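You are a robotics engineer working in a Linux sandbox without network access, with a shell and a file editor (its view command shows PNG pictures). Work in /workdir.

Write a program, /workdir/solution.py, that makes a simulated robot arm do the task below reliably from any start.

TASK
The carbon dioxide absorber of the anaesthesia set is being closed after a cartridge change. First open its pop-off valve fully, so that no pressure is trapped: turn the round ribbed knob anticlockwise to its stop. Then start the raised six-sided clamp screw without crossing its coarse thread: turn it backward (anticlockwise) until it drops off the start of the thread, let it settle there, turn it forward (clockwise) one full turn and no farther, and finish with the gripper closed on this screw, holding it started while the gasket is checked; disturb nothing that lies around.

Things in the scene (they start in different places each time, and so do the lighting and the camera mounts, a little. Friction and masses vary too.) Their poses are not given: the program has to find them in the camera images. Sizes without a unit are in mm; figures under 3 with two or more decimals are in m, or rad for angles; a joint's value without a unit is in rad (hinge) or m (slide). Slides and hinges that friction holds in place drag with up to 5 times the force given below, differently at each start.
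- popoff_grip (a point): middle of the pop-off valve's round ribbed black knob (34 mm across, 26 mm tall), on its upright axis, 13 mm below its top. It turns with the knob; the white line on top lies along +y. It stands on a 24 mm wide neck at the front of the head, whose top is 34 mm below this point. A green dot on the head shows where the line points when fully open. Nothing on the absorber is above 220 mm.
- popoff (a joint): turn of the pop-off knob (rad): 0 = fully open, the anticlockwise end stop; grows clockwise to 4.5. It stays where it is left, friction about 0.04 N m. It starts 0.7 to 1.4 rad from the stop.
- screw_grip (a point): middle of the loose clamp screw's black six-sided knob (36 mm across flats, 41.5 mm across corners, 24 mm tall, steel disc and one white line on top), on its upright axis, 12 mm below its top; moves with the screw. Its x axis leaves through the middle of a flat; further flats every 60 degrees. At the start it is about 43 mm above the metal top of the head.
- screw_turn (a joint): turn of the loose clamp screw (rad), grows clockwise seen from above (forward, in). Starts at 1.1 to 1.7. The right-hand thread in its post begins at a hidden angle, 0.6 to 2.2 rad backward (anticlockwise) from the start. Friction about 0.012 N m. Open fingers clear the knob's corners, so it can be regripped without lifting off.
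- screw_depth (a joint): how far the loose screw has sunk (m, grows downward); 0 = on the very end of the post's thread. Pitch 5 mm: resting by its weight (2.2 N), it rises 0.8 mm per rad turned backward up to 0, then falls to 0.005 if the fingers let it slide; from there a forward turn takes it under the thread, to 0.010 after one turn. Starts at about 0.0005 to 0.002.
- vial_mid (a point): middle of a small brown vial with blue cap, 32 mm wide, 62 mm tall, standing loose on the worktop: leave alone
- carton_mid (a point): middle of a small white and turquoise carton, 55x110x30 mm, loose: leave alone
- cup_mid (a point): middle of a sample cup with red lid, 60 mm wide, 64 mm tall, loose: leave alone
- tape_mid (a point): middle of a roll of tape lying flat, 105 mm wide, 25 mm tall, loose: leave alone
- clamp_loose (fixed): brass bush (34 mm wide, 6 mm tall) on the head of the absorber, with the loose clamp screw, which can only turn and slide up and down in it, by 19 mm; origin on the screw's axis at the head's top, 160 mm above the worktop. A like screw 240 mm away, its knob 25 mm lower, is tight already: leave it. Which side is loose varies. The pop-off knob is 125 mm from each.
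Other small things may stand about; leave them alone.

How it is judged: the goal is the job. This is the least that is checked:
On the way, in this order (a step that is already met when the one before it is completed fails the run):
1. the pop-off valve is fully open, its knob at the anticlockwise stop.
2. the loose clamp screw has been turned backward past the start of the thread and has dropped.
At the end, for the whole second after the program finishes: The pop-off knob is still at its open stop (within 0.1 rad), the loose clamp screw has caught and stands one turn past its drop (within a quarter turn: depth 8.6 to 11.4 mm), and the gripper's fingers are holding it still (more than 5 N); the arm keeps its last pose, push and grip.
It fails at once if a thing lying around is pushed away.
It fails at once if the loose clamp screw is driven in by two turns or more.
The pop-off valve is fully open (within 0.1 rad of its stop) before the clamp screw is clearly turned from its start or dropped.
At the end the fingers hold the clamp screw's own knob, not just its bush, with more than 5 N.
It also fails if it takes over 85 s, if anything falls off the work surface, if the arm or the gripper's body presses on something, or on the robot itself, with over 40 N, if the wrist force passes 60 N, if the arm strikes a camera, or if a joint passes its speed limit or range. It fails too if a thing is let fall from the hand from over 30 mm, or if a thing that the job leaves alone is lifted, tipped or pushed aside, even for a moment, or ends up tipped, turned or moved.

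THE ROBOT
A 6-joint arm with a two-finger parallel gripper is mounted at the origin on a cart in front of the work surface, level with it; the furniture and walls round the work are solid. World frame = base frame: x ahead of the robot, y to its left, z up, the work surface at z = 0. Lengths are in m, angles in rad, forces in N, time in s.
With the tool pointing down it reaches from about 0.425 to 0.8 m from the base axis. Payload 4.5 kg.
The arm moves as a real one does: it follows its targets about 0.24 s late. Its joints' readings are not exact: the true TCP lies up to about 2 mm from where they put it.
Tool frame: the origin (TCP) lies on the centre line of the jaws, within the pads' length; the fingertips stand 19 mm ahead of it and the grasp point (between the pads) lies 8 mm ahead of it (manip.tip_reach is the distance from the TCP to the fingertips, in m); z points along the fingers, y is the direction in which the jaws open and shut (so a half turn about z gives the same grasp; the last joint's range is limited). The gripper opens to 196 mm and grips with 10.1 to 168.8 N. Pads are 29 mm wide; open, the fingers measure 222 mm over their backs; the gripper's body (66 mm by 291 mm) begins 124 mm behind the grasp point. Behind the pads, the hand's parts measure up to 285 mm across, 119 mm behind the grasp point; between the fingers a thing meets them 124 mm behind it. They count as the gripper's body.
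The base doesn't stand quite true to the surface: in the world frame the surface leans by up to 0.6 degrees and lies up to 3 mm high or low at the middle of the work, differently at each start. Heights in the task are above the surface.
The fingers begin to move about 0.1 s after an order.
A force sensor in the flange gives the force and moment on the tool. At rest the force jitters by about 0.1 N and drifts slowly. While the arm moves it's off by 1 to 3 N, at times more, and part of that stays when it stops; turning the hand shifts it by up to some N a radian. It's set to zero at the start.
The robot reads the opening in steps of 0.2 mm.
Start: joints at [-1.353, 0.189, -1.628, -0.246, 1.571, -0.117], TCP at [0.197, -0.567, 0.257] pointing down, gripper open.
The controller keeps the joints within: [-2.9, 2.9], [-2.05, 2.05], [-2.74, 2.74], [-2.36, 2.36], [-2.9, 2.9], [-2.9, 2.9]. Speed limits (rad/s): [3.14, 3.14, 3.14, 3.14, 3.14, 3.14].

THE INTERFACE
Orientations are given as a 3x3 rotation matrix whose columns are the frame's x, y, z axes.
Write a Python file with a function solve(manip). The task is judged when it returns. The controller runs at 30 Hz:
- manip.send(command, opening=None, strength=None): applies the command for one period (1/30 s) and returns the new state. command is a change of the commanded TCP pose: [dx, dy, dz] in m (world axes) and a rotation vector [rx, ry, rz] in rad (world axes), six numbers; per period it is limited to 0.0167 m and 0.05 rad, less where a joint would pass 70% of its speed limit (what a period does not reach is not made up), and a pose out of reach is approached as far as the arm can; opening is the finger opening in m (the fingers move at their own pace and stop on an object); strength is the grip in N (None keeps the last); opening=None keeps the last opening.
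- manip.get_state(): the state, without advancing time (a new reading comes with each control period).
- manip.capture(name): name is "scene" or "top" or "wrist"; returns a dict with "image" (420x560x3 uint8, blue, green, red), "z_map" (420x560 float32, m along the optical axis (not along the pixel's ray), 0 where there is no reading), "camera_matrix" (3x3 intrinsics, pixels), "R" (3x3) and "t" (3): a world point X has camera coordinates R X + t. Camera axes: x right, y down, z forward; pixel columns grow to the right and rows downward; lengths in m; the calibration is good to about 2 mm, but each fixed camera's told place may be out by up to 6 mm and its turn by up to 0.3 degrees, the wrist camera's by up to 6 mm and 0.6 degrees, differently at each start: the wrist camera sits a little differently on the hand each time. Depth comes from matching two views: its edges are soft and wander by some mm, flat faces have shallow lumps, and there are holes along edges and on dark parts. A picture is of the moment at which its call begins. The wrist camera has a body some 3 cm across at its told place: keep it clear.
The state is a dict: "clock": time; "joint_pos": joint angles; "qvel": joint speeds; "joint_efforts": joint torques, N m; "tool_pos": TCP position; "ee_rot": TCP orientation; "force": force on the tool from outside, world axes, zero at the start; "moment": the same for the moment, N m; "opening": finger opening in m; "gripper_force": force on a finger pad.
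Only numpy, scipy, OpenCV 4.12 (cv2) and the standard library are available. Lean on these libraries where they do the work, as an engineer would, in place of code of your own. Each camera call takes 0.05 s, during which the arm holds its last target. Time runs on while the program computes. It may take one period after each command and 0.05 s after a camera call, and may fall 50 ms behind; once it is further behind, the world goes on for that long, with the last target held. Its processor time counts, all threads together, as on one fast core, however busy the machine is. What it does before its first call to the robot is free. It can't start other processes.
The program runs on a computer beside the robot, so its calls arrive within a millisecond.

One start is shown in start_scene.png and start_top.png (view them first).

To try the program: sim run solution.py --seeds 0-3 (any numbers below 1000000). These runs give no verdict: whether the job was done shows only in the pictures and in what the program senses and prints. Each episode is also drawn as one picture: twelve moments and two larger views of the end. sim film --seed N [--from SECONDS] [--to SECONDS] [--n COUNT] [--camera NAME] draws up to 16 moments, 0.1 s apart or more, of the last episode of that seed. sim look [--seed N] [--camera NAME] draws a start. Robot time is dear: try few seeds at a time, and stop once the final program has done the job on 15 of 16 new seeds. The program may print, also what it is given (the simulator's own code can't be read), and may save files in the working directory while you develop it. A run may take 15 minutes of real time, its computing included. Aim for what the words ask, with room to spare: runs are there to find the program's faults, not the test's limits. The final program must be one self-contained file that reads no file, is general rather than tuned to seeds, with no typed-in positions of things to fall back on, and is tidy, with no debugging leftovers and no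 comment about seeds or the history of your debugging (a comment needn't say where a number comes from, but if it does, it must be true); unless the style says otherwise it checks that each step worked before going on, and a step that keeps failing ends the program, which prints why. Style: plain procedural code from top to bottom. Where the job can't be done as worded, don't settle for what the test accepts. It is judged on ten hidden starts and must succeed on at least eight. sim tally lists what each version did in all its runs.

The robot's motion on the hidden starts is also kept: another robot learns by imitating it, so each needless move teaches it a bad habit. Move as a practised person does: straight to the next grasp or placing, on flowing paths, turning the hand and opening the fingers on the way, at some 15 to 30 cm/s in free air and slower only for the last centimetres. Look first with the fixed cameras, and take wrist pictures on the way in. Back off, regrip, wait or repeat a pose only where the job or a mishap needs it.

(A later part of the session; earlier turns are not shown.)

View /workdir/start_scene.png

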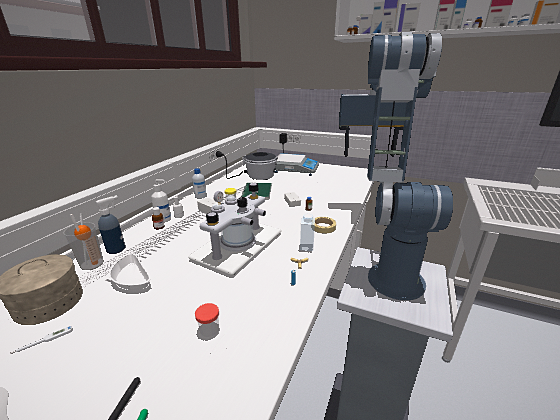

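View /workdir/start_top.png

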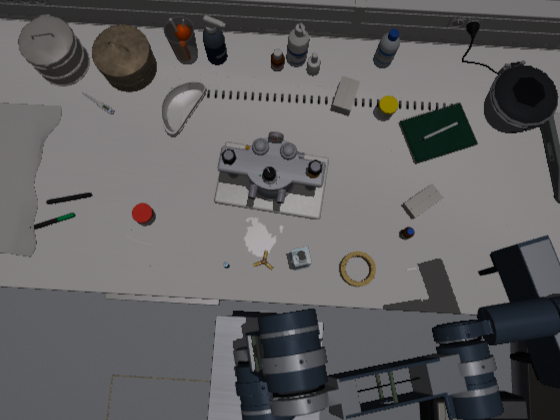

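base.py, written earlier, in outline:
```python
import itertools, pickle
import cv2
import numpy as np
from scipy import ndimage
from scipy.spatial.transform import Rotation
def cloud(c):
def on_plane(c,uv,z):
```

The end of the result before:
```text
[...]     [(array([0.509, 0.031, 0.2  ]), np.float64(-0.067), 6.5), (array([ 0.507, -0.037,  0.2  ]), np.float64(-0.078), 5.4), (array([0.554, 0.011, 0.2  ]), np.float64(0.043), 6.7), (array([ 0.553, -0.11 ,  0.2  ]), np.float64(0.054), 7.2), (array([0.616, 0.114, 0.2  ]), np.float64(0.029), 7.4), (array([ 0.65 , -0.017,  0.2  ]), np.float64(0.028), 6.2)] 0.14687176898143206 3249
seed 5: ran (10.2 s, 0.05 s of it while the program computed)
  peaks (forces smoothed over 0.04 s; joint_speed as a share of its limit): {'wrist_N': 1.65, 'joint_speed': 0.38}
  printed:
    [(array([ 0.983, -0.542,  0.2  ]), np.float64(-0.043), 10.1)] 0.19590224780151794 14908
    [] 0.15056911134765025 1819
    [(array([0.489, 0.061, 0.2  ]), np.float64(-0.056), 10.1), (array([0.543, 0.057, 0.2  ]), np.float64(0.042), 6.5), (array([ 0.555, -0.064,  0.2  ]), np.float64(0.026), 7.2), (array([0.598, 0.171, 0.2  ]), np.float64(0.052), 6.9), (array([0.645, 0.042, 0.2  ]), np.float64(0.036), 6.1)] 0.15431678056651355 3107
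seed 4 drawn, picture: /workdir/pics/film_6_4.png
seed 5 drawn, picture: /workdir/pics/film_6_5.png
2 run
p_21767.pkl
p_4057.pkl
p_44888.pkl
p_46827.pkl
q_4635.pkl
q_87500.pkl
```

```bash
cd /workdir; python3 -c "
from base import *
import glob
for k,f in enumerate(sorted(glob.glob('d/q_*'))):
    top,P,L,log,pics=pickle.load(open(f,'rb'))
    im=[p[1]['image'] for p in pics]
    for j in (5,9):
      c=pics[j][1];W=cloud(c);h=cv2.applyColorMap(np.clip((W[...,2]-.14)/0.14*255,0,255).astype(np.uint8),cv2.COLORMAP_TURBO);h[c['z_map']==0]=0;im.append(h)
    cv2.imwrite('o%d.png'%k,np.vstack([np.hstack(im[i:i+3]) for i in (0,3,6,9)]))
    for s,q,y in log[::8]: print(round(s['clock'],2),np.round((s['tool_pos']-q)*1e3,1),np.round(s['force'],2),np.round(s['moment'],3),round(s['opening'],4),np.round(s['joint_pos'],2))
"
```

View /workdir/o0.png

View /workdir/o1.png

View /workdir/pics/film_6_4.png

```text
0.13 [-0.1 -0.2 -0. ] [-0.29 -0.2   0.37] [-0.003  0.001 -0.002] 0.1964 [-1.35  0.19 -1.63 -0.25  1.57 -0.12]
0.4 [ -8.2 -13.6  -1. ] [-0.38 -0.88  0.22] [-0.098  0.025 -0.014] 0.1616 [-1.35  0.18 -1.63 -0.25  1.57 -0.11]
0.67 [-18.7 -31.3  -2.1] [-0.32 -0.96 -0.28] [-0.114  0.05  -0.017] 0.1025 [-1.32  0.14 -1.68 -0.25  1.57 -0.09]
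0.93 [-27.  -46.7  -2.7] [-1.19 -0.24  0.66] [-0.081  0.03  -0.01 ] 0.0702 [-1.26  0.07 -1.75 -0.25  1.57 -0.02]
1.2 [-33.  -57.7  -3.4] [-1.45  0.58  0.49] [-0.047  0.01  -0.018] 0.07 [-1.16 -0.02 -1.83 -0.24  1.57  0.07]
1.47 [-36.5 -64.6  -3.9] [ 0.4  -0.32 -0.37] [-0.049  0.029 -0.002] 0.07 [-1.03 -0.11 -1.89 -0.21  1.57  0.21]
1.73 [-37.8 -67.3  -4.3] [ 0.08 -1.51  0.71] [-0.023  0.025 -0.006] 0.07 [-0.86 -0.17 -1.92 -0.18  1.57  0.37]
2.0 [-37.3 -65.4  -5.2] [ 0.89 -0.46  0.83] [-0.018 -0.034  0.002] 0.07 [-0.68 -0.2  -1.92 -0.16  1.57  0.56]
2.27 [-34.2 -59.5  -3.7] [-0.45 -0.45  0.22] [ 0.016 -0.017 -0.014] 0.07 [-0.49 -0.18 -1.89 -0.14  1.57  0.74]
2.58 [-23.4 -40.2  -2. ] [1.4  0.17 1.21] [ 0.047 -0.018 -0.013] 0.07 [-0.32 -0.11 -1.81 -0.13  1.57  0.92]
2.9 [-15.3 -25.4  -0.8] [ 1.66  0.56 -0.14] [ 0.107 -0.088 -0.01 ] 0.07 [-0.2  -0.05 -1.74 -0.13  1.57  1.04]
3.17 [ -8.3 -13.9  -0.4] [ 0.5  -0.57  0.54] [ 0.039 -0.014  0.   ] 0.07 [-0.14 -0.   -1.69 -0.12  1.57  1.09]
3.48 [ -0.9 -13.   11.9] [-0.79 -1.07  0.66] [-0.087 -0.005 -0.014] 0.07 [-0.11  0.02 -1.67 -0.12  1.57  1.12]
3.8 [  0.2 -20.   20.1] [ 0.51 -1.31  0.2 ] [-0.058 -0.002 -0.015] 0.07 [-0.08  0.03 -1.72 -0.18  1.57  1.16]
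4.12 [ 0.  -6.2  6.1] [-0.06  0.73 -0.6 ] [ 0.057  0.003 -0.009] 0.07 [-0.03  0.05 -1.78 -0.26  1.57  1.2 ]
4.38 [ 0.1 -0.9  1.2] [ 0.21 -0.41  0.5 ] [-0.003  0.003 -0.014] 0.07 [-0.02  0.05 -1.79 -0.27  1.57  1.21]
4.65 [ 0.1 -0.3  0.6] [ 0.36 -0.4   0.17] [-0.011 -0.01  -0.02 ] 0.07 [-0.02  0.05 -1.79 -0.28  1.57  1.21]
4.97 [ 0.  -0.2  0.4] [ 0.14 -0.15  0.5 ] [-0.003 -0.023 -0.031] 0.07 [-0.02  0.05 -1.79 -0.28  1.57  1.21]
5.23 [ 0.  -0.2  0.4] [ 0.33 -0.55  0.28] [-0.022  0.008 -0.018] 0.07 [-0.02  0.05 -1.79 -0.28  1.57  1.13]
5.5 [ 0.  -0.2  0.3] [-0.54 -0.37  0.18] [-0.056  0.036 -0.001] 0.07 [-0.02  0.05 -1.79 -0.28  1.57  0.92]
5.77 [ 0.  -0.2  0.2] [-1.18 -0.85  0.72] [-0.082  0.081  0.047] 0.07 [-0.02  0.05 -1.79 -0.28  1.57  0.61]
6.03 [ 0.  -0.1  0.2] [-1.1  -2.29 -0.4 ] [-0.109  0.091  0.072] 0.07 [-0.02  0.05 -1.79 -0.28  1.57  0.31]
6.3 [ 0.  -0.   0.1] [-2.28 -2.47 -0.18] [-0.144  0.106  0.114] 0.07 [-0.02  0.05 -1.79 -0.28  1.57  0.08]
6.57 [0.  0.  0.1] [-1.19 -2.49  0.09] [-0.148  0.103  0.1  ] 0.07 [-0.02  0.05 -1.79 -0.28  1.57 -0.01]
6.83 [-0.   0.1  0.1] [-1.13 -3.08  0.1 ] [-0.172  0.095  0.11 ] 0.07 [-0.02  0.05 -1.79 -0.28  1.57 -0.02]
7.15 [-1.5 -3.1 -0.1] [-1.3  -2.7   0.19] [-0.172  0.094  0.111] 0.07 [-0.02  0.05 -1.79 -0.28  1.57 -0.02]
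7.42 [-11.5 -25.8  -1.3] [-2.67 -4.02  0.46] [-0.263  0.17   0.113] 0.07 [-0.01  0.07 -1.78 -0.28  1.57 -0.01]
7.68 [-16.5 -37.2  -2.3] [-2.98 -2.94 -0.51] [-0.202  0.136  0.123] 0.07 [ 0.05  0.12 -1.71 -0.26  1.57  0.05]
8.0 [-11.1 -24.8  -1.4] [-0.57 -2.09 -0.87] [-0.153  0.09   0.112] 0.07 [ 0.12  0.19 -1.61 -0.23  1.57  0.12]
8.32 [-1.6 -3.6  0.1] [-0.88 -2.16 -0.04] [-0.105  0.082  0.114] 0.07 [ 0.16  0.23 -1.55 -0.22  1.57  0.16]
8.58 [-0.2 -0.5  0.4] [-0.97 -2.38  0.06] [-0.158  0.099  0.11 ] 0.07 [ 0.16  0.24 -1.55 -0.21  1.57  0.16]
8.85 [-0.  -0.1  0.4] [-1.32 -3.05  0.23] [-0.165  0.107  0.11 ] 0.07 [ 0.17  0.24 -1.54 -0.21  1.57  0.17]
0.08 [-0.1 -0.2  0. ] [-0.03 -0.07 -0.03] [ 0.006  0.004 -0.006] 0.1964 [-1.35  0.19 -1.63 -0.25  1.57 -0.12]
0.35 [ -8.5 -12.5  -0.9] [-0.71 -0.69 -0.13] [-0.071  0.047 -0.002] 0.1616 [-1.35  0.18 -1.63 -0.25  1.57 -0.11]
0.62 [-19.3 -28.8  -2.1] [-0.36 -1.13  0.53] [-0.065  0.045  0.   ] 0.1025 [-1.32  0.15 -1.67 -0.25  1.57 -0.09]
0.88 [-28.  -43.   -2.8] [ 0.13  0.38 -0.34] [-0.056  0.028 -0.009] 0.0702 [-1.26  0.08 -1.73 -0.25  1.57 -0.02]
1.15 [-34.3 -53.   -3.6] [-0.14  0.3   1.12] [-0.037  0.025  0.003] 0.07 [-1.17  0.   -1.8  -0.24  1.57  0.07]
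1.42 [-38.1 -59.4  -4.2] [ 1.87 -0.95 -0.34] [-0.012  0.014 -0.   ] 0.07 [-1.04 -0.07 -1.86 -0.22  1.57  0.2 ]
1.68 [-39.5 -61.8  -4.5] [-0.28 -0.27 -0.11] [ 0.001  0.003 -0.   ] 0.07 [-0.88 -0.12 -1.88 -0.19  1.57  0.35]
1.95 [-39.  -60.   -5.3] [-0.24 -0.19  0.76] [-0.003 -0.016 -0.005] 0.07 [-0.71 -0.14 -1.88 -0.17  1.57  0.52]
2.22 [-35.7 -54.6  -3.7] [-0.09  1.12  0.59] [ 0.047 -0.008 -0.005] 0.07 [-0.55 -0.12 -1.84 -0.15  1.57  0.69]
2.53 [-24.4 -36.7  -2.1] [-0.55  0.65  0.3 ] [ 0.073 -0.018  0.005] 0.07 [-0.38 -0.06 -1.77 -0.14  1.57  0.85]
2.85 [-15.9 -23.1  -0.9] [ 0.93  1.58 -0.13] [ 0.139 -0.063 -0.005] 0.07 [-0.27 -0.01 -1.7  -0.13  1.57  0.96]
3.12 [ -8.6 -12.7  -0.4] [0.11 1.11 0.63] [ 0.061 -0.031  0.001] 0.07 [-0.22  0.03 -1.65 -0.12  1.57  1.01]
3.43 [ -0.9 -12.9  11.9] [ 1.43 -1.07  0.55] [-0.053 -0.021 -0.003] 0.07 [-0.2   0.05 -1.64 -0.12  1.57  1.04]
3.75 [  0.2 -20.   20.1] [ 0.42 -0.22  1.06] [-0.024  0.015 -0.005] 0.07 [-0.16  0.06 -1.69 -0.18  1.57  1.08]
4.07 [ 0.  -6.2  6.1] [-0.37  0.9  -1.63] [ 0.095  0.015 -0.003] 0.07 [-0.12  0.07 -1.75 -0.26  1.57  1.12]
4.33 [ 0.1 -1.   1.2] [ 0.56  0.31 -0.3 ] [0.003 0.004 0.005] 0.07 [-0.11  0.08 -1.77 -0.27  1.57  1.13]
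4.6 [ 0.1 -0.3  0.6] [ 0.17 -0.   -0.15] [ 0.011  0.002 -0.002] 0.07 [-0.11  0.08 -1.77 -0.28  1.57  1.13]
4.92 [ 0.  -0.2  0.4] [0.71 0.27 0.25] [ 0.006  0.009 -0.014] 0.07 [-0.11  0.08 -1.77 -0.28  1.57  1.13]
5.18 [ 0.  -0.2  0.4] [ 0.58 -0.1  -0.1 ] [ 0.003  0.004 -0.008] 0.07 [-0.11  0.08 -1.77 -0.28  1.57  1.05]
5.45 [ 0.  -0.2  0.3] [ 0.37 -0.88 -0.99] [-0.02  -0.014 -0.006] 0.07 [-0.11  0.08 -1.77 -0.28  1.57  0.83]
5.72 [-0.  -0.2  0.2] [ 2.06 -1.84  1.51] [-0.021 -0.033  0.005] 0.07 [-0.11  0.08 -1.77 -0.28  1.57  0.53]
5.98 [ 0.  -0.1  0.2] [ 2.89 -1.95  0.09] [-0.039 -0.074  0.026] 0.07 [-0.11  0.08 -1.77 -0.28  1.57  0.22]
6.25 [ 0.  -0.   0.2] [ 2.98 -1.35  0.42] [-0.035 -0.083  0.04 ] 0.07 [-0.11  0.08 -1.77 -0.28  1.57 -0.01]
6.52 [0.  0.  0.2] [ 3.66 -1.02  0.2 ] [-0.046 -0.091  0.043] 0.07 [-0.11  0.08 -1.77 -0.28  1.57 -0.09]
6.78 [0.  0.1 0.1] [ 3.59 -1.29  0.29] [-0.046 -0.101  0.041] 0.07 [-0.11  0.08 -1.77 -0.28  1.57 -0.1 ]
7.1 [ 0.1  3.4 -0.1] [ 3.76 -1.55  0.5 ] [-0.025 -0.1    0.04 ] 0.07 [-0.11  0.08 -1.77 -0.28  1.57 -0.11]
7.37 [ 1. 27. -2.] [ 4.16  0.02 -0.02] [ 0.09  -0.117  0.033] 0.07 [-0.12  0.07 -1.77 -0.28  1.57 -0.12]
7.63 [ 1.5 39.2 -2.7] [ 3.31  0.35 -0.01] [ 0.002 -0.101  0.031] 0.07 [-0.19  0.07 -1.76 -0.27  1.57 -0.19]
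7.95 [ 1.2 26.2 -1. ] [ 3.34  0.76 -0.24] [-0.046 -0.101  0.033] 0.07 [-0.27  0.08 -1.74 -0.25  1.57 -0.27]
8.27 [0.2 3.6 0.2] [ 3.58 -0.88  0.24] [-0.08  -0.096  0.031] 0.07 [-0.32  0.09 -1.73 -0.25  1.57 -0.32]
8.53 [0.  0.4 0.3] [ 3.6  -0.89  0.01] [-0.026 -0.104  0.034] 0.07 [-0.32  0.09 -1.73 -0.25  1.57 -0.32]
8.8 [ 0.  -0.   0.4] [ 4.04 -0.81 -0.06] [-0.024 -0.104  0.04 ] 0.07 [-0.32  0.09 -1.73 -0.25  1.57 -0.32]
```

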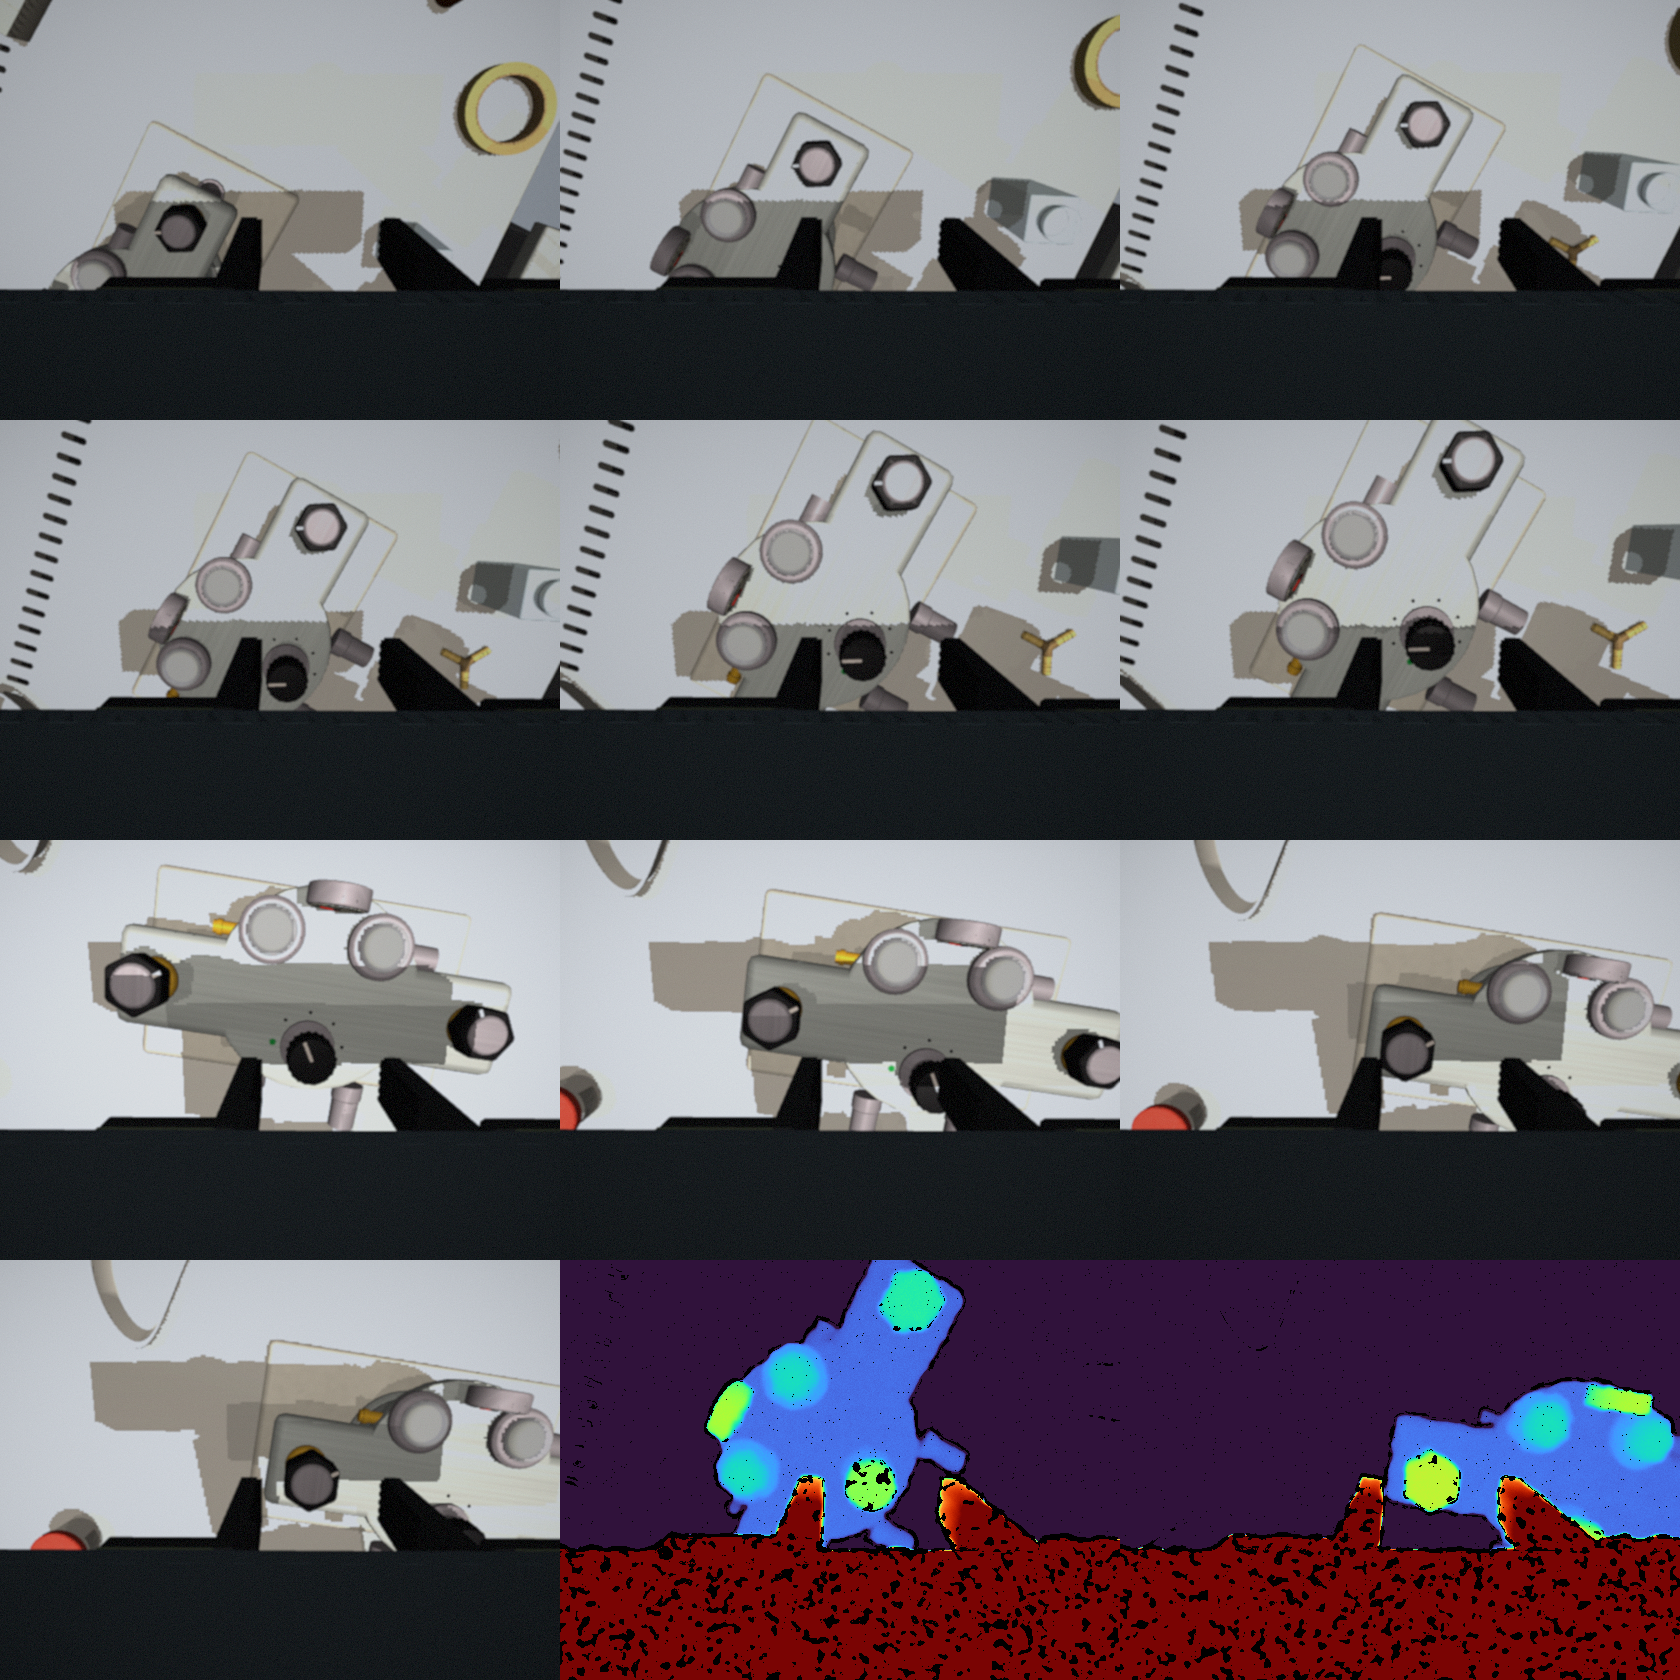

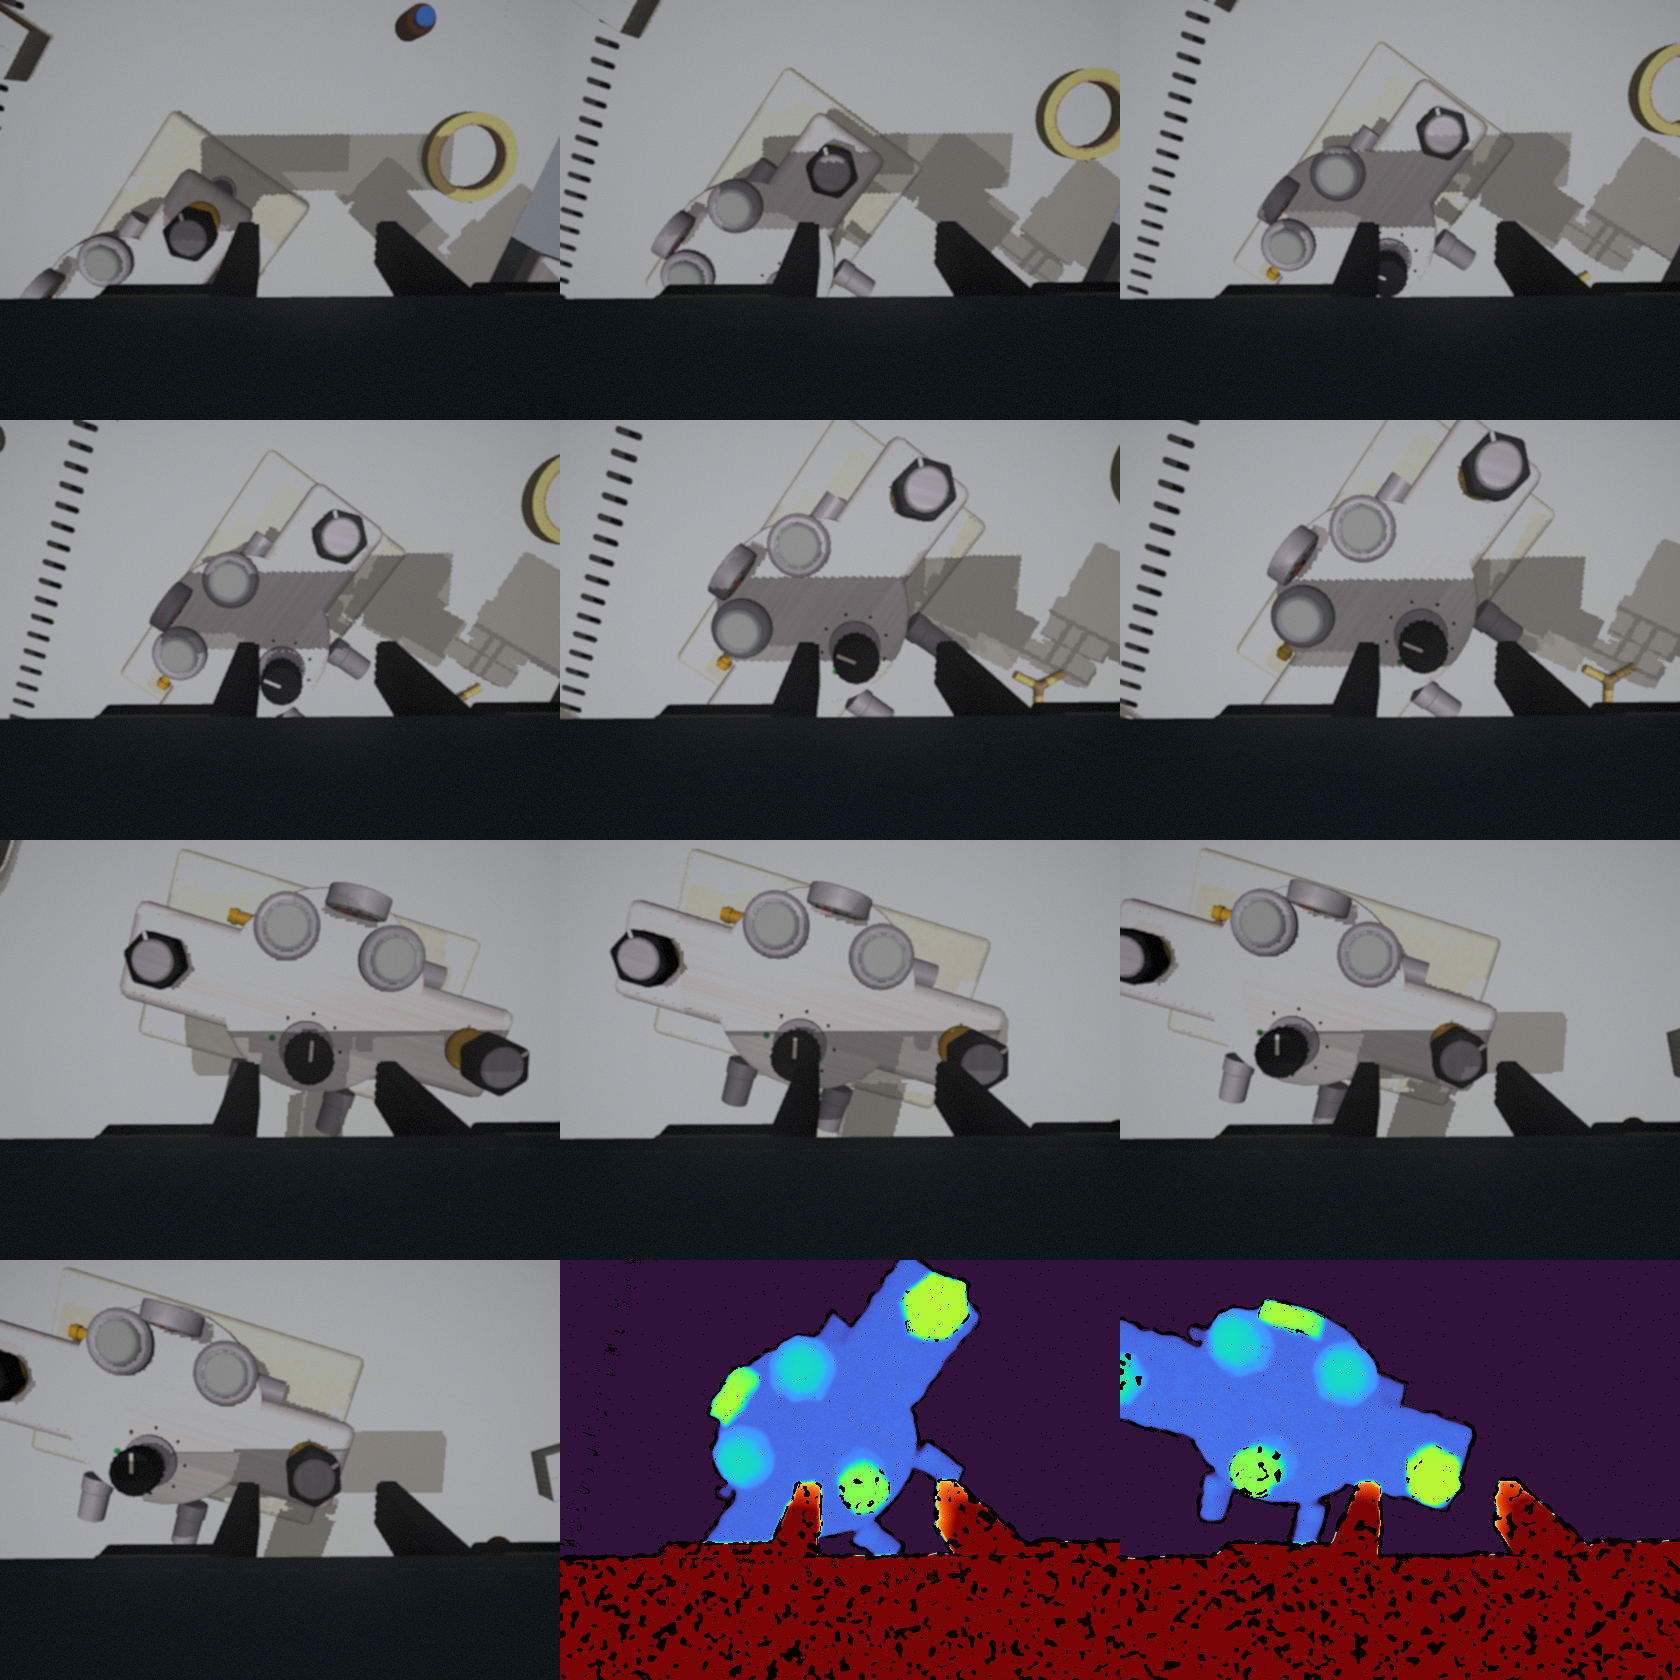

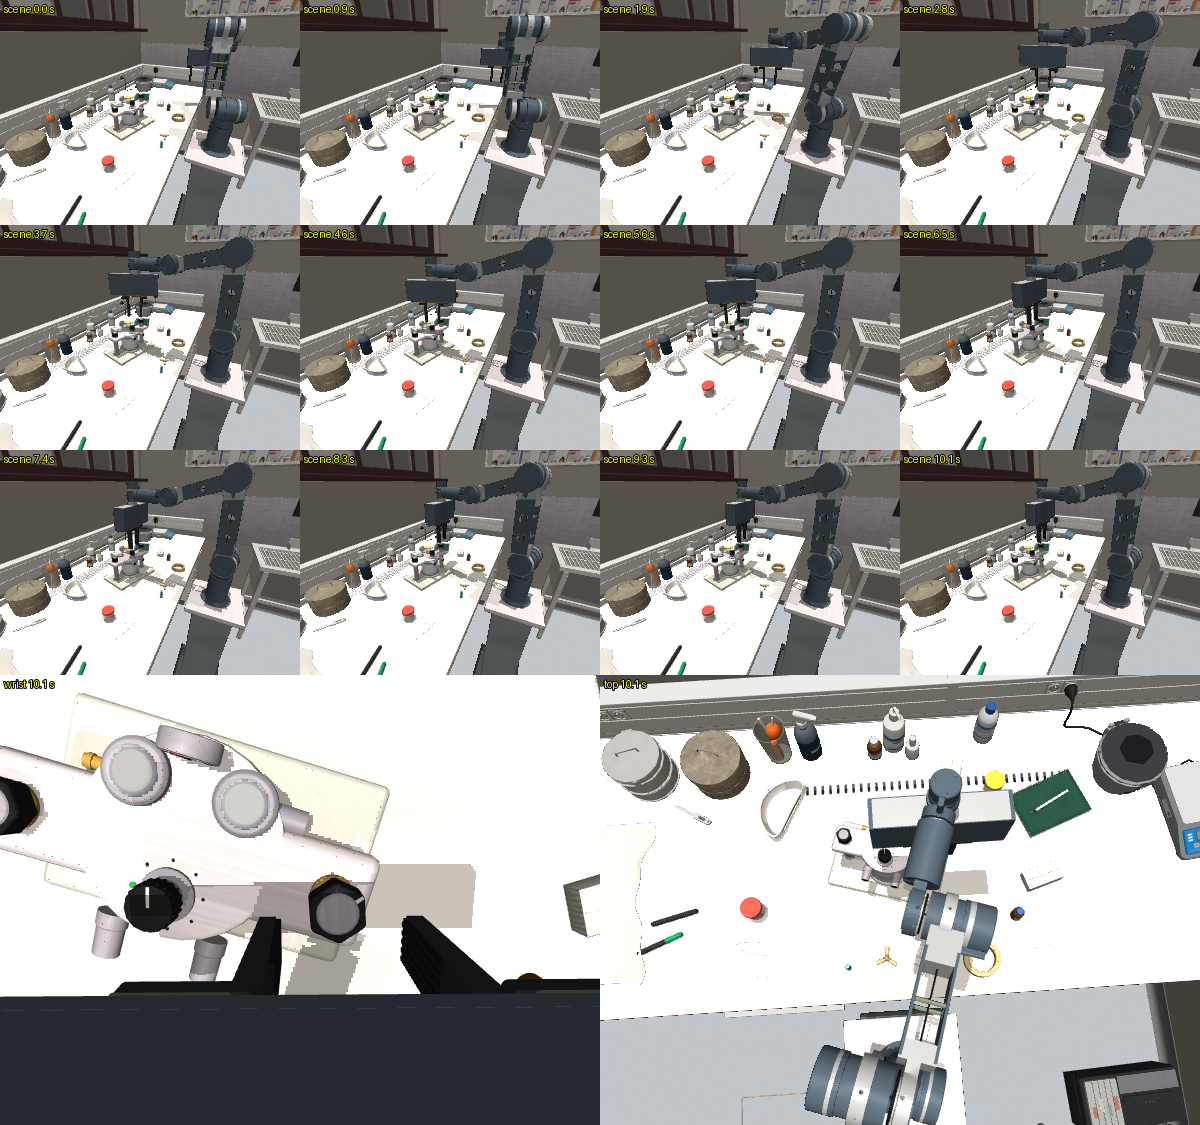

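```bash
cd /workdir; python3 -c "
from base import *
import glob
im=[pickle.load(open(f,'rb'))['wrist']['image'] for f in sorted(glob.glob('d/p_*'))]
r=[]
for k,f in enumerate(sorted(glob.glob('d/q_*'))):
    top,P,L,log,pics=pickle.load(open(f,'rb'))
    r.append(np.hstack([cv2.resize((255*(pics[j][1]['image'][175:280,235:422]/255)**.6).astype(np.uint8),(560,315),interpolation=cv2.INTER_CUBIC) for j in (6,9)]))
cv2.imwrite('o.png',np.vstack([np.hstack(im[:2]),np.hstack(im[2:])]+r))
"
```

View /workdir/o.png

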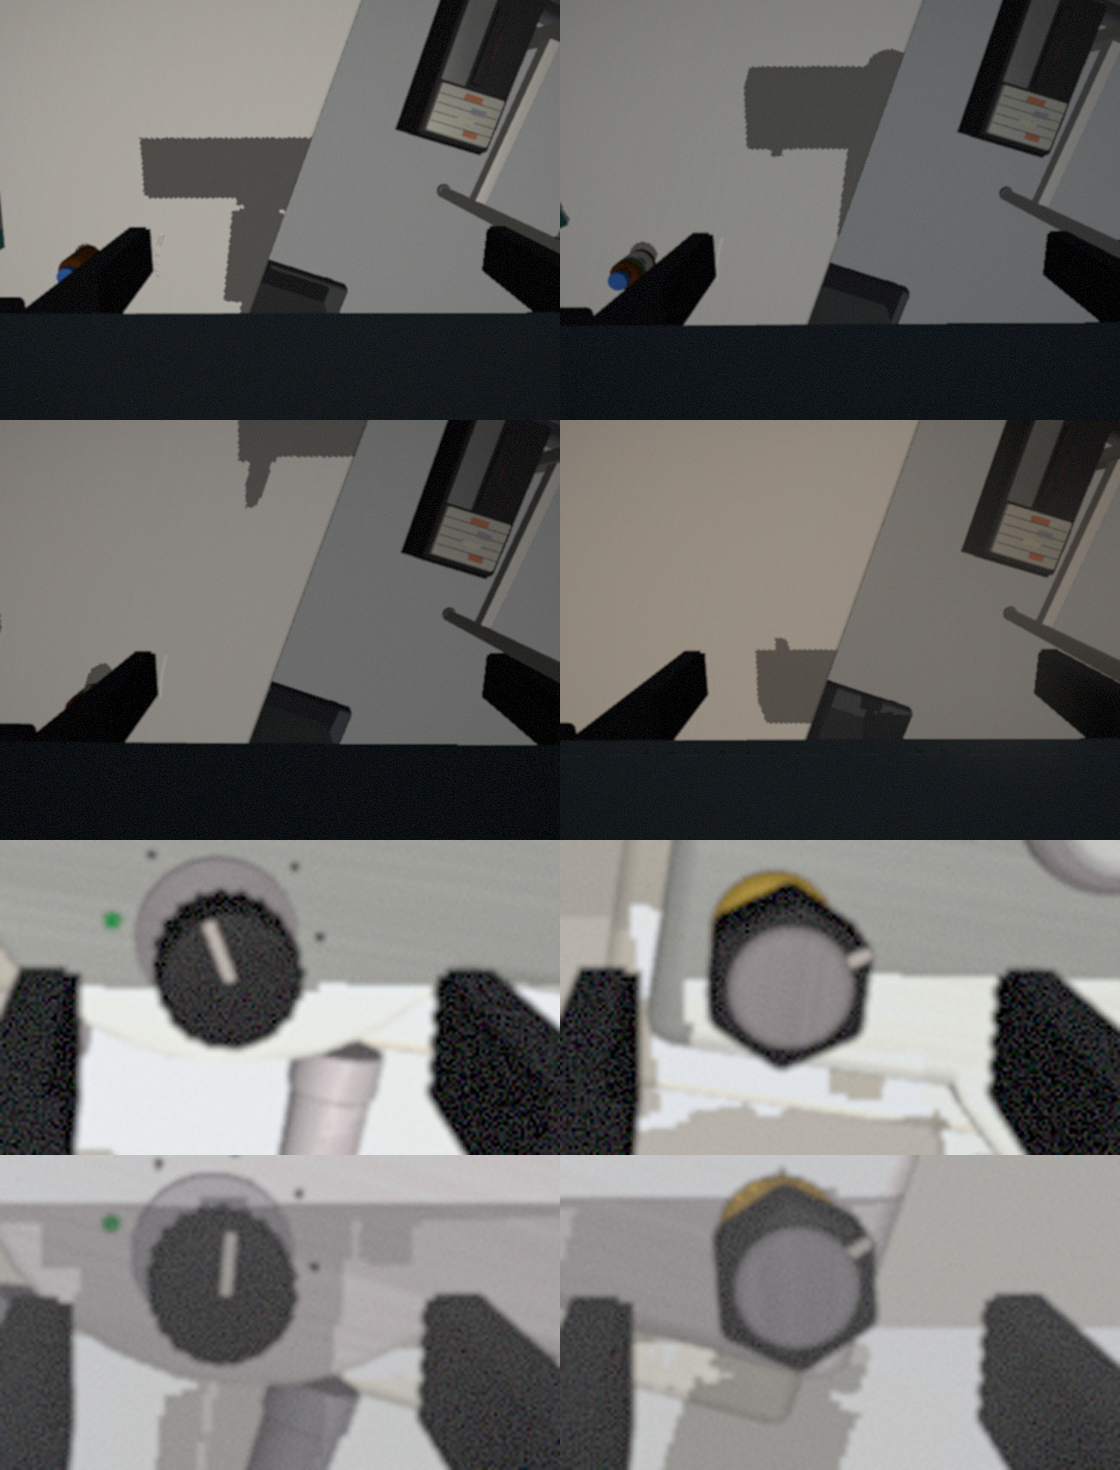

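```bash
cd /workdir; cat > vision.py <<'E'
"""Open the absorber's pop-off valve, then start its loose clamp screw by one turn.

Yaw angles are about world z and grow anticlockwise seen from above.
"""
import itertools

import cv2
import numpy as np
from scipy import ndimage, optimize
from scipy.interpolate import BPoly
from scipy.spatial import ConvexHull
from scipy.spatial.transform import Rotation

cv2.setNumThreads(1)

DT = 1 / 30
UP = np.array([0.0, 0.0, 1.0])
GRASP_AHEAD = 0.008                 # grasp point ahead of the TCP
PAD_HALF_WIDTH = 0.0145

# Knobs as upright prisms; "level" is the height of the middle above the worktop.
VALVE = {"name": "pop-off knob", "sides": 20, "radius": 0.017, "tall": 0.026, "level": 0.194}
SCREW = {"name": "clamp screw", "sides": 6, "radius": 0.02075, "tall": 0.024, "level": 0.203}
TIGHT_LEVEL = 0.178
KNOB_SPACINGS = np.array([0.125, 0.125, 0.240])


def require(condition, reason):
    if not condition:
        raise RuntimeError(reason)


def wrap(angle, period=2 * np.pi):
    return (angle + period / 2) % period - period / 2


# ---------------------------------------------------------------- seeing

def project(shot, points):
    """Pixels (u, v) of world points."""
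    rays = (points @ shot["R"].T + shot["t"]) @ shot["camera_matrix"].T
    return rays[..., :2] / rays[..., 2:]


def point_at_height(shot, pixel, height):
    eye = -shot["R"].T @ shot["t"]
    ray = shot["R"].T @ np.linalg.solve(shot["camera_matrix"], [*pixel, 1.0])
    return eye + ray * (height - eye[2]) / ray[2]


def point_cloud(shot):
    """World point of each pixel, NaN where there is no depth."""
    depth = np.where(shot["z_map"] > 0, shot["z_map"], np.nan)
    v, u = np.indices(depth.shape)
    scaled = np.dstack([u * depth, v * depth, depth])
    to_world = shot["R"].T @ np.c_[np.linalg.inv(shot["camera_matrix"]), -shot["t"]]
    return cv2.transform(scaled, to_world)


def sample(image, pixels):
    return ndimage.map_coordinates(image, [pixels[..., 1], pixels[..., 0]], order=1, mode="nearest")


def brightness(shot):
    return cv2.GaussianBlur(cv2.cvtColor(shot["image"], cv2.COLOR_BGR2GRAY).astype(np.float32), (0, 0), 0.8)


def edge_contrast(image, pixels, normals):
    """How much brighter the image is just outside an outline than just inside."""
    return np.mean(sample(image, pixels + normals) - sample(image, pixels - normals), axis=-1)


def ring(angles):
    return np.stack([np.cos(angles), np.sin(angles), np.zeros_like(angles)], axis=-1)


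def survey(shot):
    """Rough middles of the pop-off knob and the loose screw: two of three dark spots on a raised plateau."""
    heights = point_cloud(shot)[..., 2]
    grey = cv2.cvtColor(shot["image"], cv2.COLOR_BGR2GRAY)
    count, labels, stats, _ = cv2.connectedComponentsWithStats(np.uint8((heights > 0.12) & (heights < 0.25)))
    matches = []
    for label in range(1, count):
        if stats[label, cv2.CC_STAT_AREA] < 1500:
            continue
        plateau = labels == label
        near = cv2.dilate(np.uint8(plateau), np.ones((15, 15), np.uint8)) > 0
        head_height, head_grey = np.median(heights[plateau]), np.median(grey[plateau])
        for darkness in (0.25, 0.35, 0.45):
            dark = cv2.morphologyEx(np.uint8(near & (grey < darkness * head_grey)), cv2.MORPH_CLOSE, None)
            spots = []
            for contour in cv2.findContours(dark, cv2.RETR_EXTERNAL, cv2.CHAIN_APPROX_SIMPLE)[0]:
                (u, v), radius = cv2.minEnclosingCircle(contour)
                patch = heights[round(v) - 4:round(v) + 5, round(u) - 4:round(u) + 5]
                if 5 < radius < 10 and np.isfinite(patch).any() and np.nanmedian(patch) > head_height:
                    spots.append(((u, v), np.nanmedian(patch)))
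            for middle, high, low in itertools.permutations(spots, 3):
                if high[1] > low[1]:
                    valve = point_at_height(shot, middle[0], VALVE["level"])
                    loose = point_at_height(shot, high[0], SCREW["level"])
                    tight = point_at_height(shot, low[0], TIGHT_LEVEL)
                    spacings = np.linalg.norm(np.array([valve - loose, valve - tight, loose - tight])[:, :2], axis=1)
                    matches.append((np.abs(spacings - KNOB_SPACINGS).max(), valve, loose))
    misfit, valve, loose = min(matches, key=lambda match: match[0], default=(np.inf, None, None))
    require(misfit < 0.010, "the absorber's three knobs are not in the top picture")
    return valve, loose


def wrist_camera_shift(shot, state, tip_reach):
    """Correction to the wrist camera's "t" that puts the fingertips where the picture shows them."""
    image = np.log(brightness(shot) + 10)
    shifts = np.mgrid[-18:19, -18:19].reshape(2, -1).T.astype(float)
    corners, seen = [], []
    for side in (-1, 1):
        # Outline of a tip: the end of its pad and the edge that faces the camera.
        corner = np.array([PAD_HALF_WIDTH, side * state["opening"] / 2, tip_reach])
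        outline = corner + np.r_[np.linspace([0, 0, 0], [-0.026, 0, 0], 14),
                                 np.linspace([0, side * 0.002, 0], [0, side * 0.009, 0], 8)]
        outward = np.array([[0, -side, 0]] * 14 + [[1, 0, 0]] * 8)
        outline = outline @ state["ee_rot"].T + state["tool_pos"]
        pixels = project(shot, outline)
        normals = project(shot, outline + 0.0007 * outward @ state["ee_rot"].T) - pixels
        guess = shifts[np.argmax(edge_contrast(image, pixels + shifts[:, None], normals))]
        fit = optimize.minimize(lambda shift: -edge_contrast(image, pixels + shift, normals), guess,
                                method="Nelder-Mead",
                                options={"initial_simplex": guess + np.eye(3, 2), "xatol": 0.1, "fatol": 1})
        require(-fit.fun > 0.1, "the fingertips are not in the wrist picture")
        corners.append(outline[0])
        seen.append(pixels[0] + fit.x)
    return optimize.least_squares(
        lambda shift: (project(dict(shot, t=shot["t"] + shift), np.array(corners)) - seen).ravel(), np.zeros(3)).x


def silhouette(shot, knob, middle, corner_yaw):
    """Pixels and outward normals along a knob's outline."""
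    rim = middle + knob["radius"] * ring(corner_yaw + np.arange(knob["sides"]) * 2 * np.pi / knob["sides"])
    centre = project(shot, middle)
    half = UP * knob["tall"] / 2
    edges = ConvexHull(project(shot, np.r_[rim + half, rim - half]) - centre).equations
    rays = ring(np.radians(np.arange(0, 360, 3)))[:, :2]
    nearness = rays @ edges[:, :2].T / -edges[:, 2]
    return centre + rays / nearness.max(axis=1, keepdims=True), edges[nearness.argmax(axis=1), :2]


def locate_knob(shot, knob, guess):
    """Middle of a knob and the yaw of one corner: its top from depth, the rest from its outline."""
    points = point_cloud(shot)[::2, ::2].reshape(-1, 3)
    offsets = points - guess - UP * knob["tall"] / 2
    top = points[(np.hypot(offsets[:, 0], offsets[:, 1]) < 0.038) & (np.abs(offsets[:, 2]) < 0.012)]
    require(len(top) > 40, f"the {knob['name']} is not under the hand")
    rough = np.r_[np.percentile(top[:, :2], [3, 97], axis=0).mean(axis=0), np.median(top[:, 2]) - knob["tall"] / 2]
    image = np.log(brightness(shot) + 10)

    def pose(x):
        return rough + [0.002 * x[0], 0.002 * x[1], 0], 0.15 * x[2]

    def cost(x, width):
        pixels, normals = silhouette(shot, knob, *pose(x))
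        return -edge_contrast(image, pixels, width * normals)

    best = min((np.array([0.0, 0.0, turn]) for turn in range(7)), key=lambda x: cost(x, 3))
    for width, tolerance in ((3, 0.3), (1.2, 0.05)):
        best = optimize.minimize(cost, best, args=(width,), method="Nelder-Mead", options={
            "initial_simplex": best + np.eye(4, 3) * width / 3, "xatol": tolerance, "fatol": 1}).x
    require(-cost(best, 3) > 0.3, f"the outline of the {knob['name']} is not clear")
    return pose(best)


def line_yaw(shot, valve):
    """Direction of the white line on the pop-off knob."""
    angles = np.radians(np.arange(360))
    spokes = valve + UP * VALVE["tall"] / 2 + np.linspace(0.007, 0.013, 7)[:, None, None] * ring(angles)
    profile = ndimage.gaussian_filter1d(sample(brightness(shot), project(shot, spokes)).mean(axis=0), 5, mode="wrap")
    require(profile.max() > np.median(profile) + 8, "the pop-off knob's white line is not visible")
    return angles[profile.argmax()]


def dot_yaw(shot, valve):
    """Direction from the pop-off knob's axis to the green dot on the head."""
    blue, green, red = cv2.split(cv2.GaussianBlur(shot["image"].astype(np.float32), (0, 0), 1))
    angles = np.radians(np.arange(360))
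    spokes = valve - UP * 0.034 + np.linspace(0.020, 0.040, 21)[:, None, None] * ring(angles)
    greenness = (green - np.maximum(blue, red)) / (green + 20)
    profile = ndimage.gaussian_filter1d(sample(greenness, project(shot, spokes)).max(axis=0), 2, mode="wrap")
    require(profile.max() > np.median(profile) + 0.06, "the green dot is not visible")
    return angles[profile.argmax()]
E
cat > t.py <<'E'
from vision import *
import pickle,glob,time
np.set_printoptions(precision=4,suppress=True,linewidth=200)
for f in sorted(glob.glob('d/p_*')):
    d=pickle.load(open(f,'rb'));t=time.process_time();a=survey(d['top']);t1=time.process_time();print(a,wrist_camera_shift(d['wrist'],d['s'],.019),t1-t,time.process_time()-t1)
for f in sorted(glob.glob('d/q_*')):
    top,P,L,log,pics=pickle.load(open(f,'rb'));print(survey(top))
    sh=np.array([wrist_camera_shift(c,s,.019) for s,c in pics]);print(sh[::3]);sh=np.median(sh,0)
    for j,(s,c) in enumerate(pics):
        c=dict(c,t=c['t']+sh)
        for k,g in((VALVE,P),(SCREW,L)):
            try:
                t=time.process_time();m,y=locate_knob(c,k,g);ex=(line_yaw(c,m),dot_yaw(c,m)) if k is VALVE else wrap(y,np.pi/3)
                print(j,k['name'],m,np.array(ex),round(time.process_time()-t,3))
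            except RuntimeError as e: print(j,e)
E
python3 t.py
```

```text
(array([ 0.4801, -0.0535,  0.194 ]), array([ 0.5177, -0.1709,  0.203 ])) [-0.0003  0.0006 -0.0079] 0.032363528999999946 0.00829237000000016
(array([ 0.5353, -0.0334,  0.194 ]), array([ 0.5266, -0.1594,  0.203 ])) [ 0.001   0.0041 -0.0059] 0.01845561700000009 0.007829071999999826
(array([ 0.5043, -0.0269,  0.194 ]), array([ 0.504, -0.153,  0.203])) [ 0.0015  0.0043 -0.0039] 0.020721776000000025 0.012278384000000031
(array([0.5192, 0.0767, 0.194 ]), array([ 0.5883, -0.0257,  0.203 ])) [-0.0041  0.0027 -0.0055] 0.0211099389999998 0.013365711000000058
(array([0.5455, 0.0581, 0.194 ]), array([0.5941, 0.1715, 0.203 ]))
[[ 0.0011 -0.0044 -0.0079]
 [ 0.0011 -0.0045 -0.0086]
 [ 0.0011 -0.0045 -0.0091]
 [ 0.0011 -0.0045 -0.0091]]
0 the pop-off knob is not under the hand
0 the clamp screw is not under the hand
1 the pop-off knob is not under the hand
1 the clamp screw is not under the hand
2 the green dot is not visible
2 the clamp screw is not under the hand
3 the green dot is not visible
3 the clamp screw is not under the hand
4 pop-off knob [0.5479 0.0588 0.1848] [0.6109 1.4661] 0.029
4 the clamp screw is not under the hand
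5 pop-off knob [0.5481 0.0594 0.1847] [0.5585 1.4835] 0.031
5 the clamp screw is not under the hand
6 pop-off knob [0.5489 0.06   0.1849] [0.4189 1.5184] 0.029
6 clamp screw [0.5976 0.174  0.1959] -0.06915425476677317 0.02
7 pop-off knob [0.5467 0.0588 0.1852] [0.4712 1.4661] 0.029
7 clamp screw [0.5974 0.1731 0.196 ] -0.10199513169295116 0.019
8 the pop-off knob is not under the hand
8 clamp screw [0.5996 0.1728 0.1962] -0.1582355205896021 0.019
9 the pop-off knob is not under the hand
9 clamp screw [0.5997 0.1725 0.1961] -0.050369199535442166 0.019
(array([0.556 , 0.0127, 0.194 ]), array([ 0.5519, -0.1099,  0.203 ]))
[[-0.0002 -0.0024 -0.0039]
 [-0.0002 -0.0022 -0.0041]
 [-0.0002 -0.0024 -0.004 ]
 [-0.0002 -0.0024 -0.0039]]
0 the pop-off knob is not under the hand
0 clamp screw [ 0.5593 -0.1105  0.1988] 0.11088713979170595 0.017
1 the pop-off knob is not under the hand
1 clamp screw [ 0.5596 -0.1098  0.1983] 0.08528294816151982 0.017
2 the pop-off knob's white line is not visible
2 clamp screw [ 0.5597 -0.1098  0.1983] 0.07686226494627335 0.015
3 the green dot is not visible
3 clamp screw [ 0.5601 -0.1098  0.1982] 0.056755149303085894 0.016
4 pop-off knob [0.5623 0.0129 0.1884] [0.1396 1.3439] 0.028
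4 clamp screw [ 0.5606 -0.1095  0.1979] 0.041575626732759385 0.018
5 pop-off knob [0.5623 0.0132 0.1883] [0.1047 1.3439] 0.023
5 clamp screw [ 0.5608 -0.1092  0.1978] 0.06582322387974393 0.016
6 pop-off knob [0.5624 0.0139 0.1884] [6.1436 1.3614] 0.022
6 clamp screw [ 0.5606 -0.1096  0.198 ] 0.05813729462451933 0.018
7 pop-off knob [0.5613 0.0124 0.1888] [0.0524 1.3439] 0.021
7 clamp screw [ 0.5595 -0.1093  0.1986] 0.08781634214804657 0.017
8 pop-off knob [0.5616 0.0119 0.1889] [0.1222 1.3614] 0.024
8 clamp screw [ 0.5604 -0.1106  0.1984] 0.10627189604316967 0.016
9 pop-off knob [0.5614 0.0118 0.1889] [0.1571 1.3614] 0.022
9 clamp screw [ 0.5604 -0.1107  0.1986] 0.07543606842278228 0.015
```

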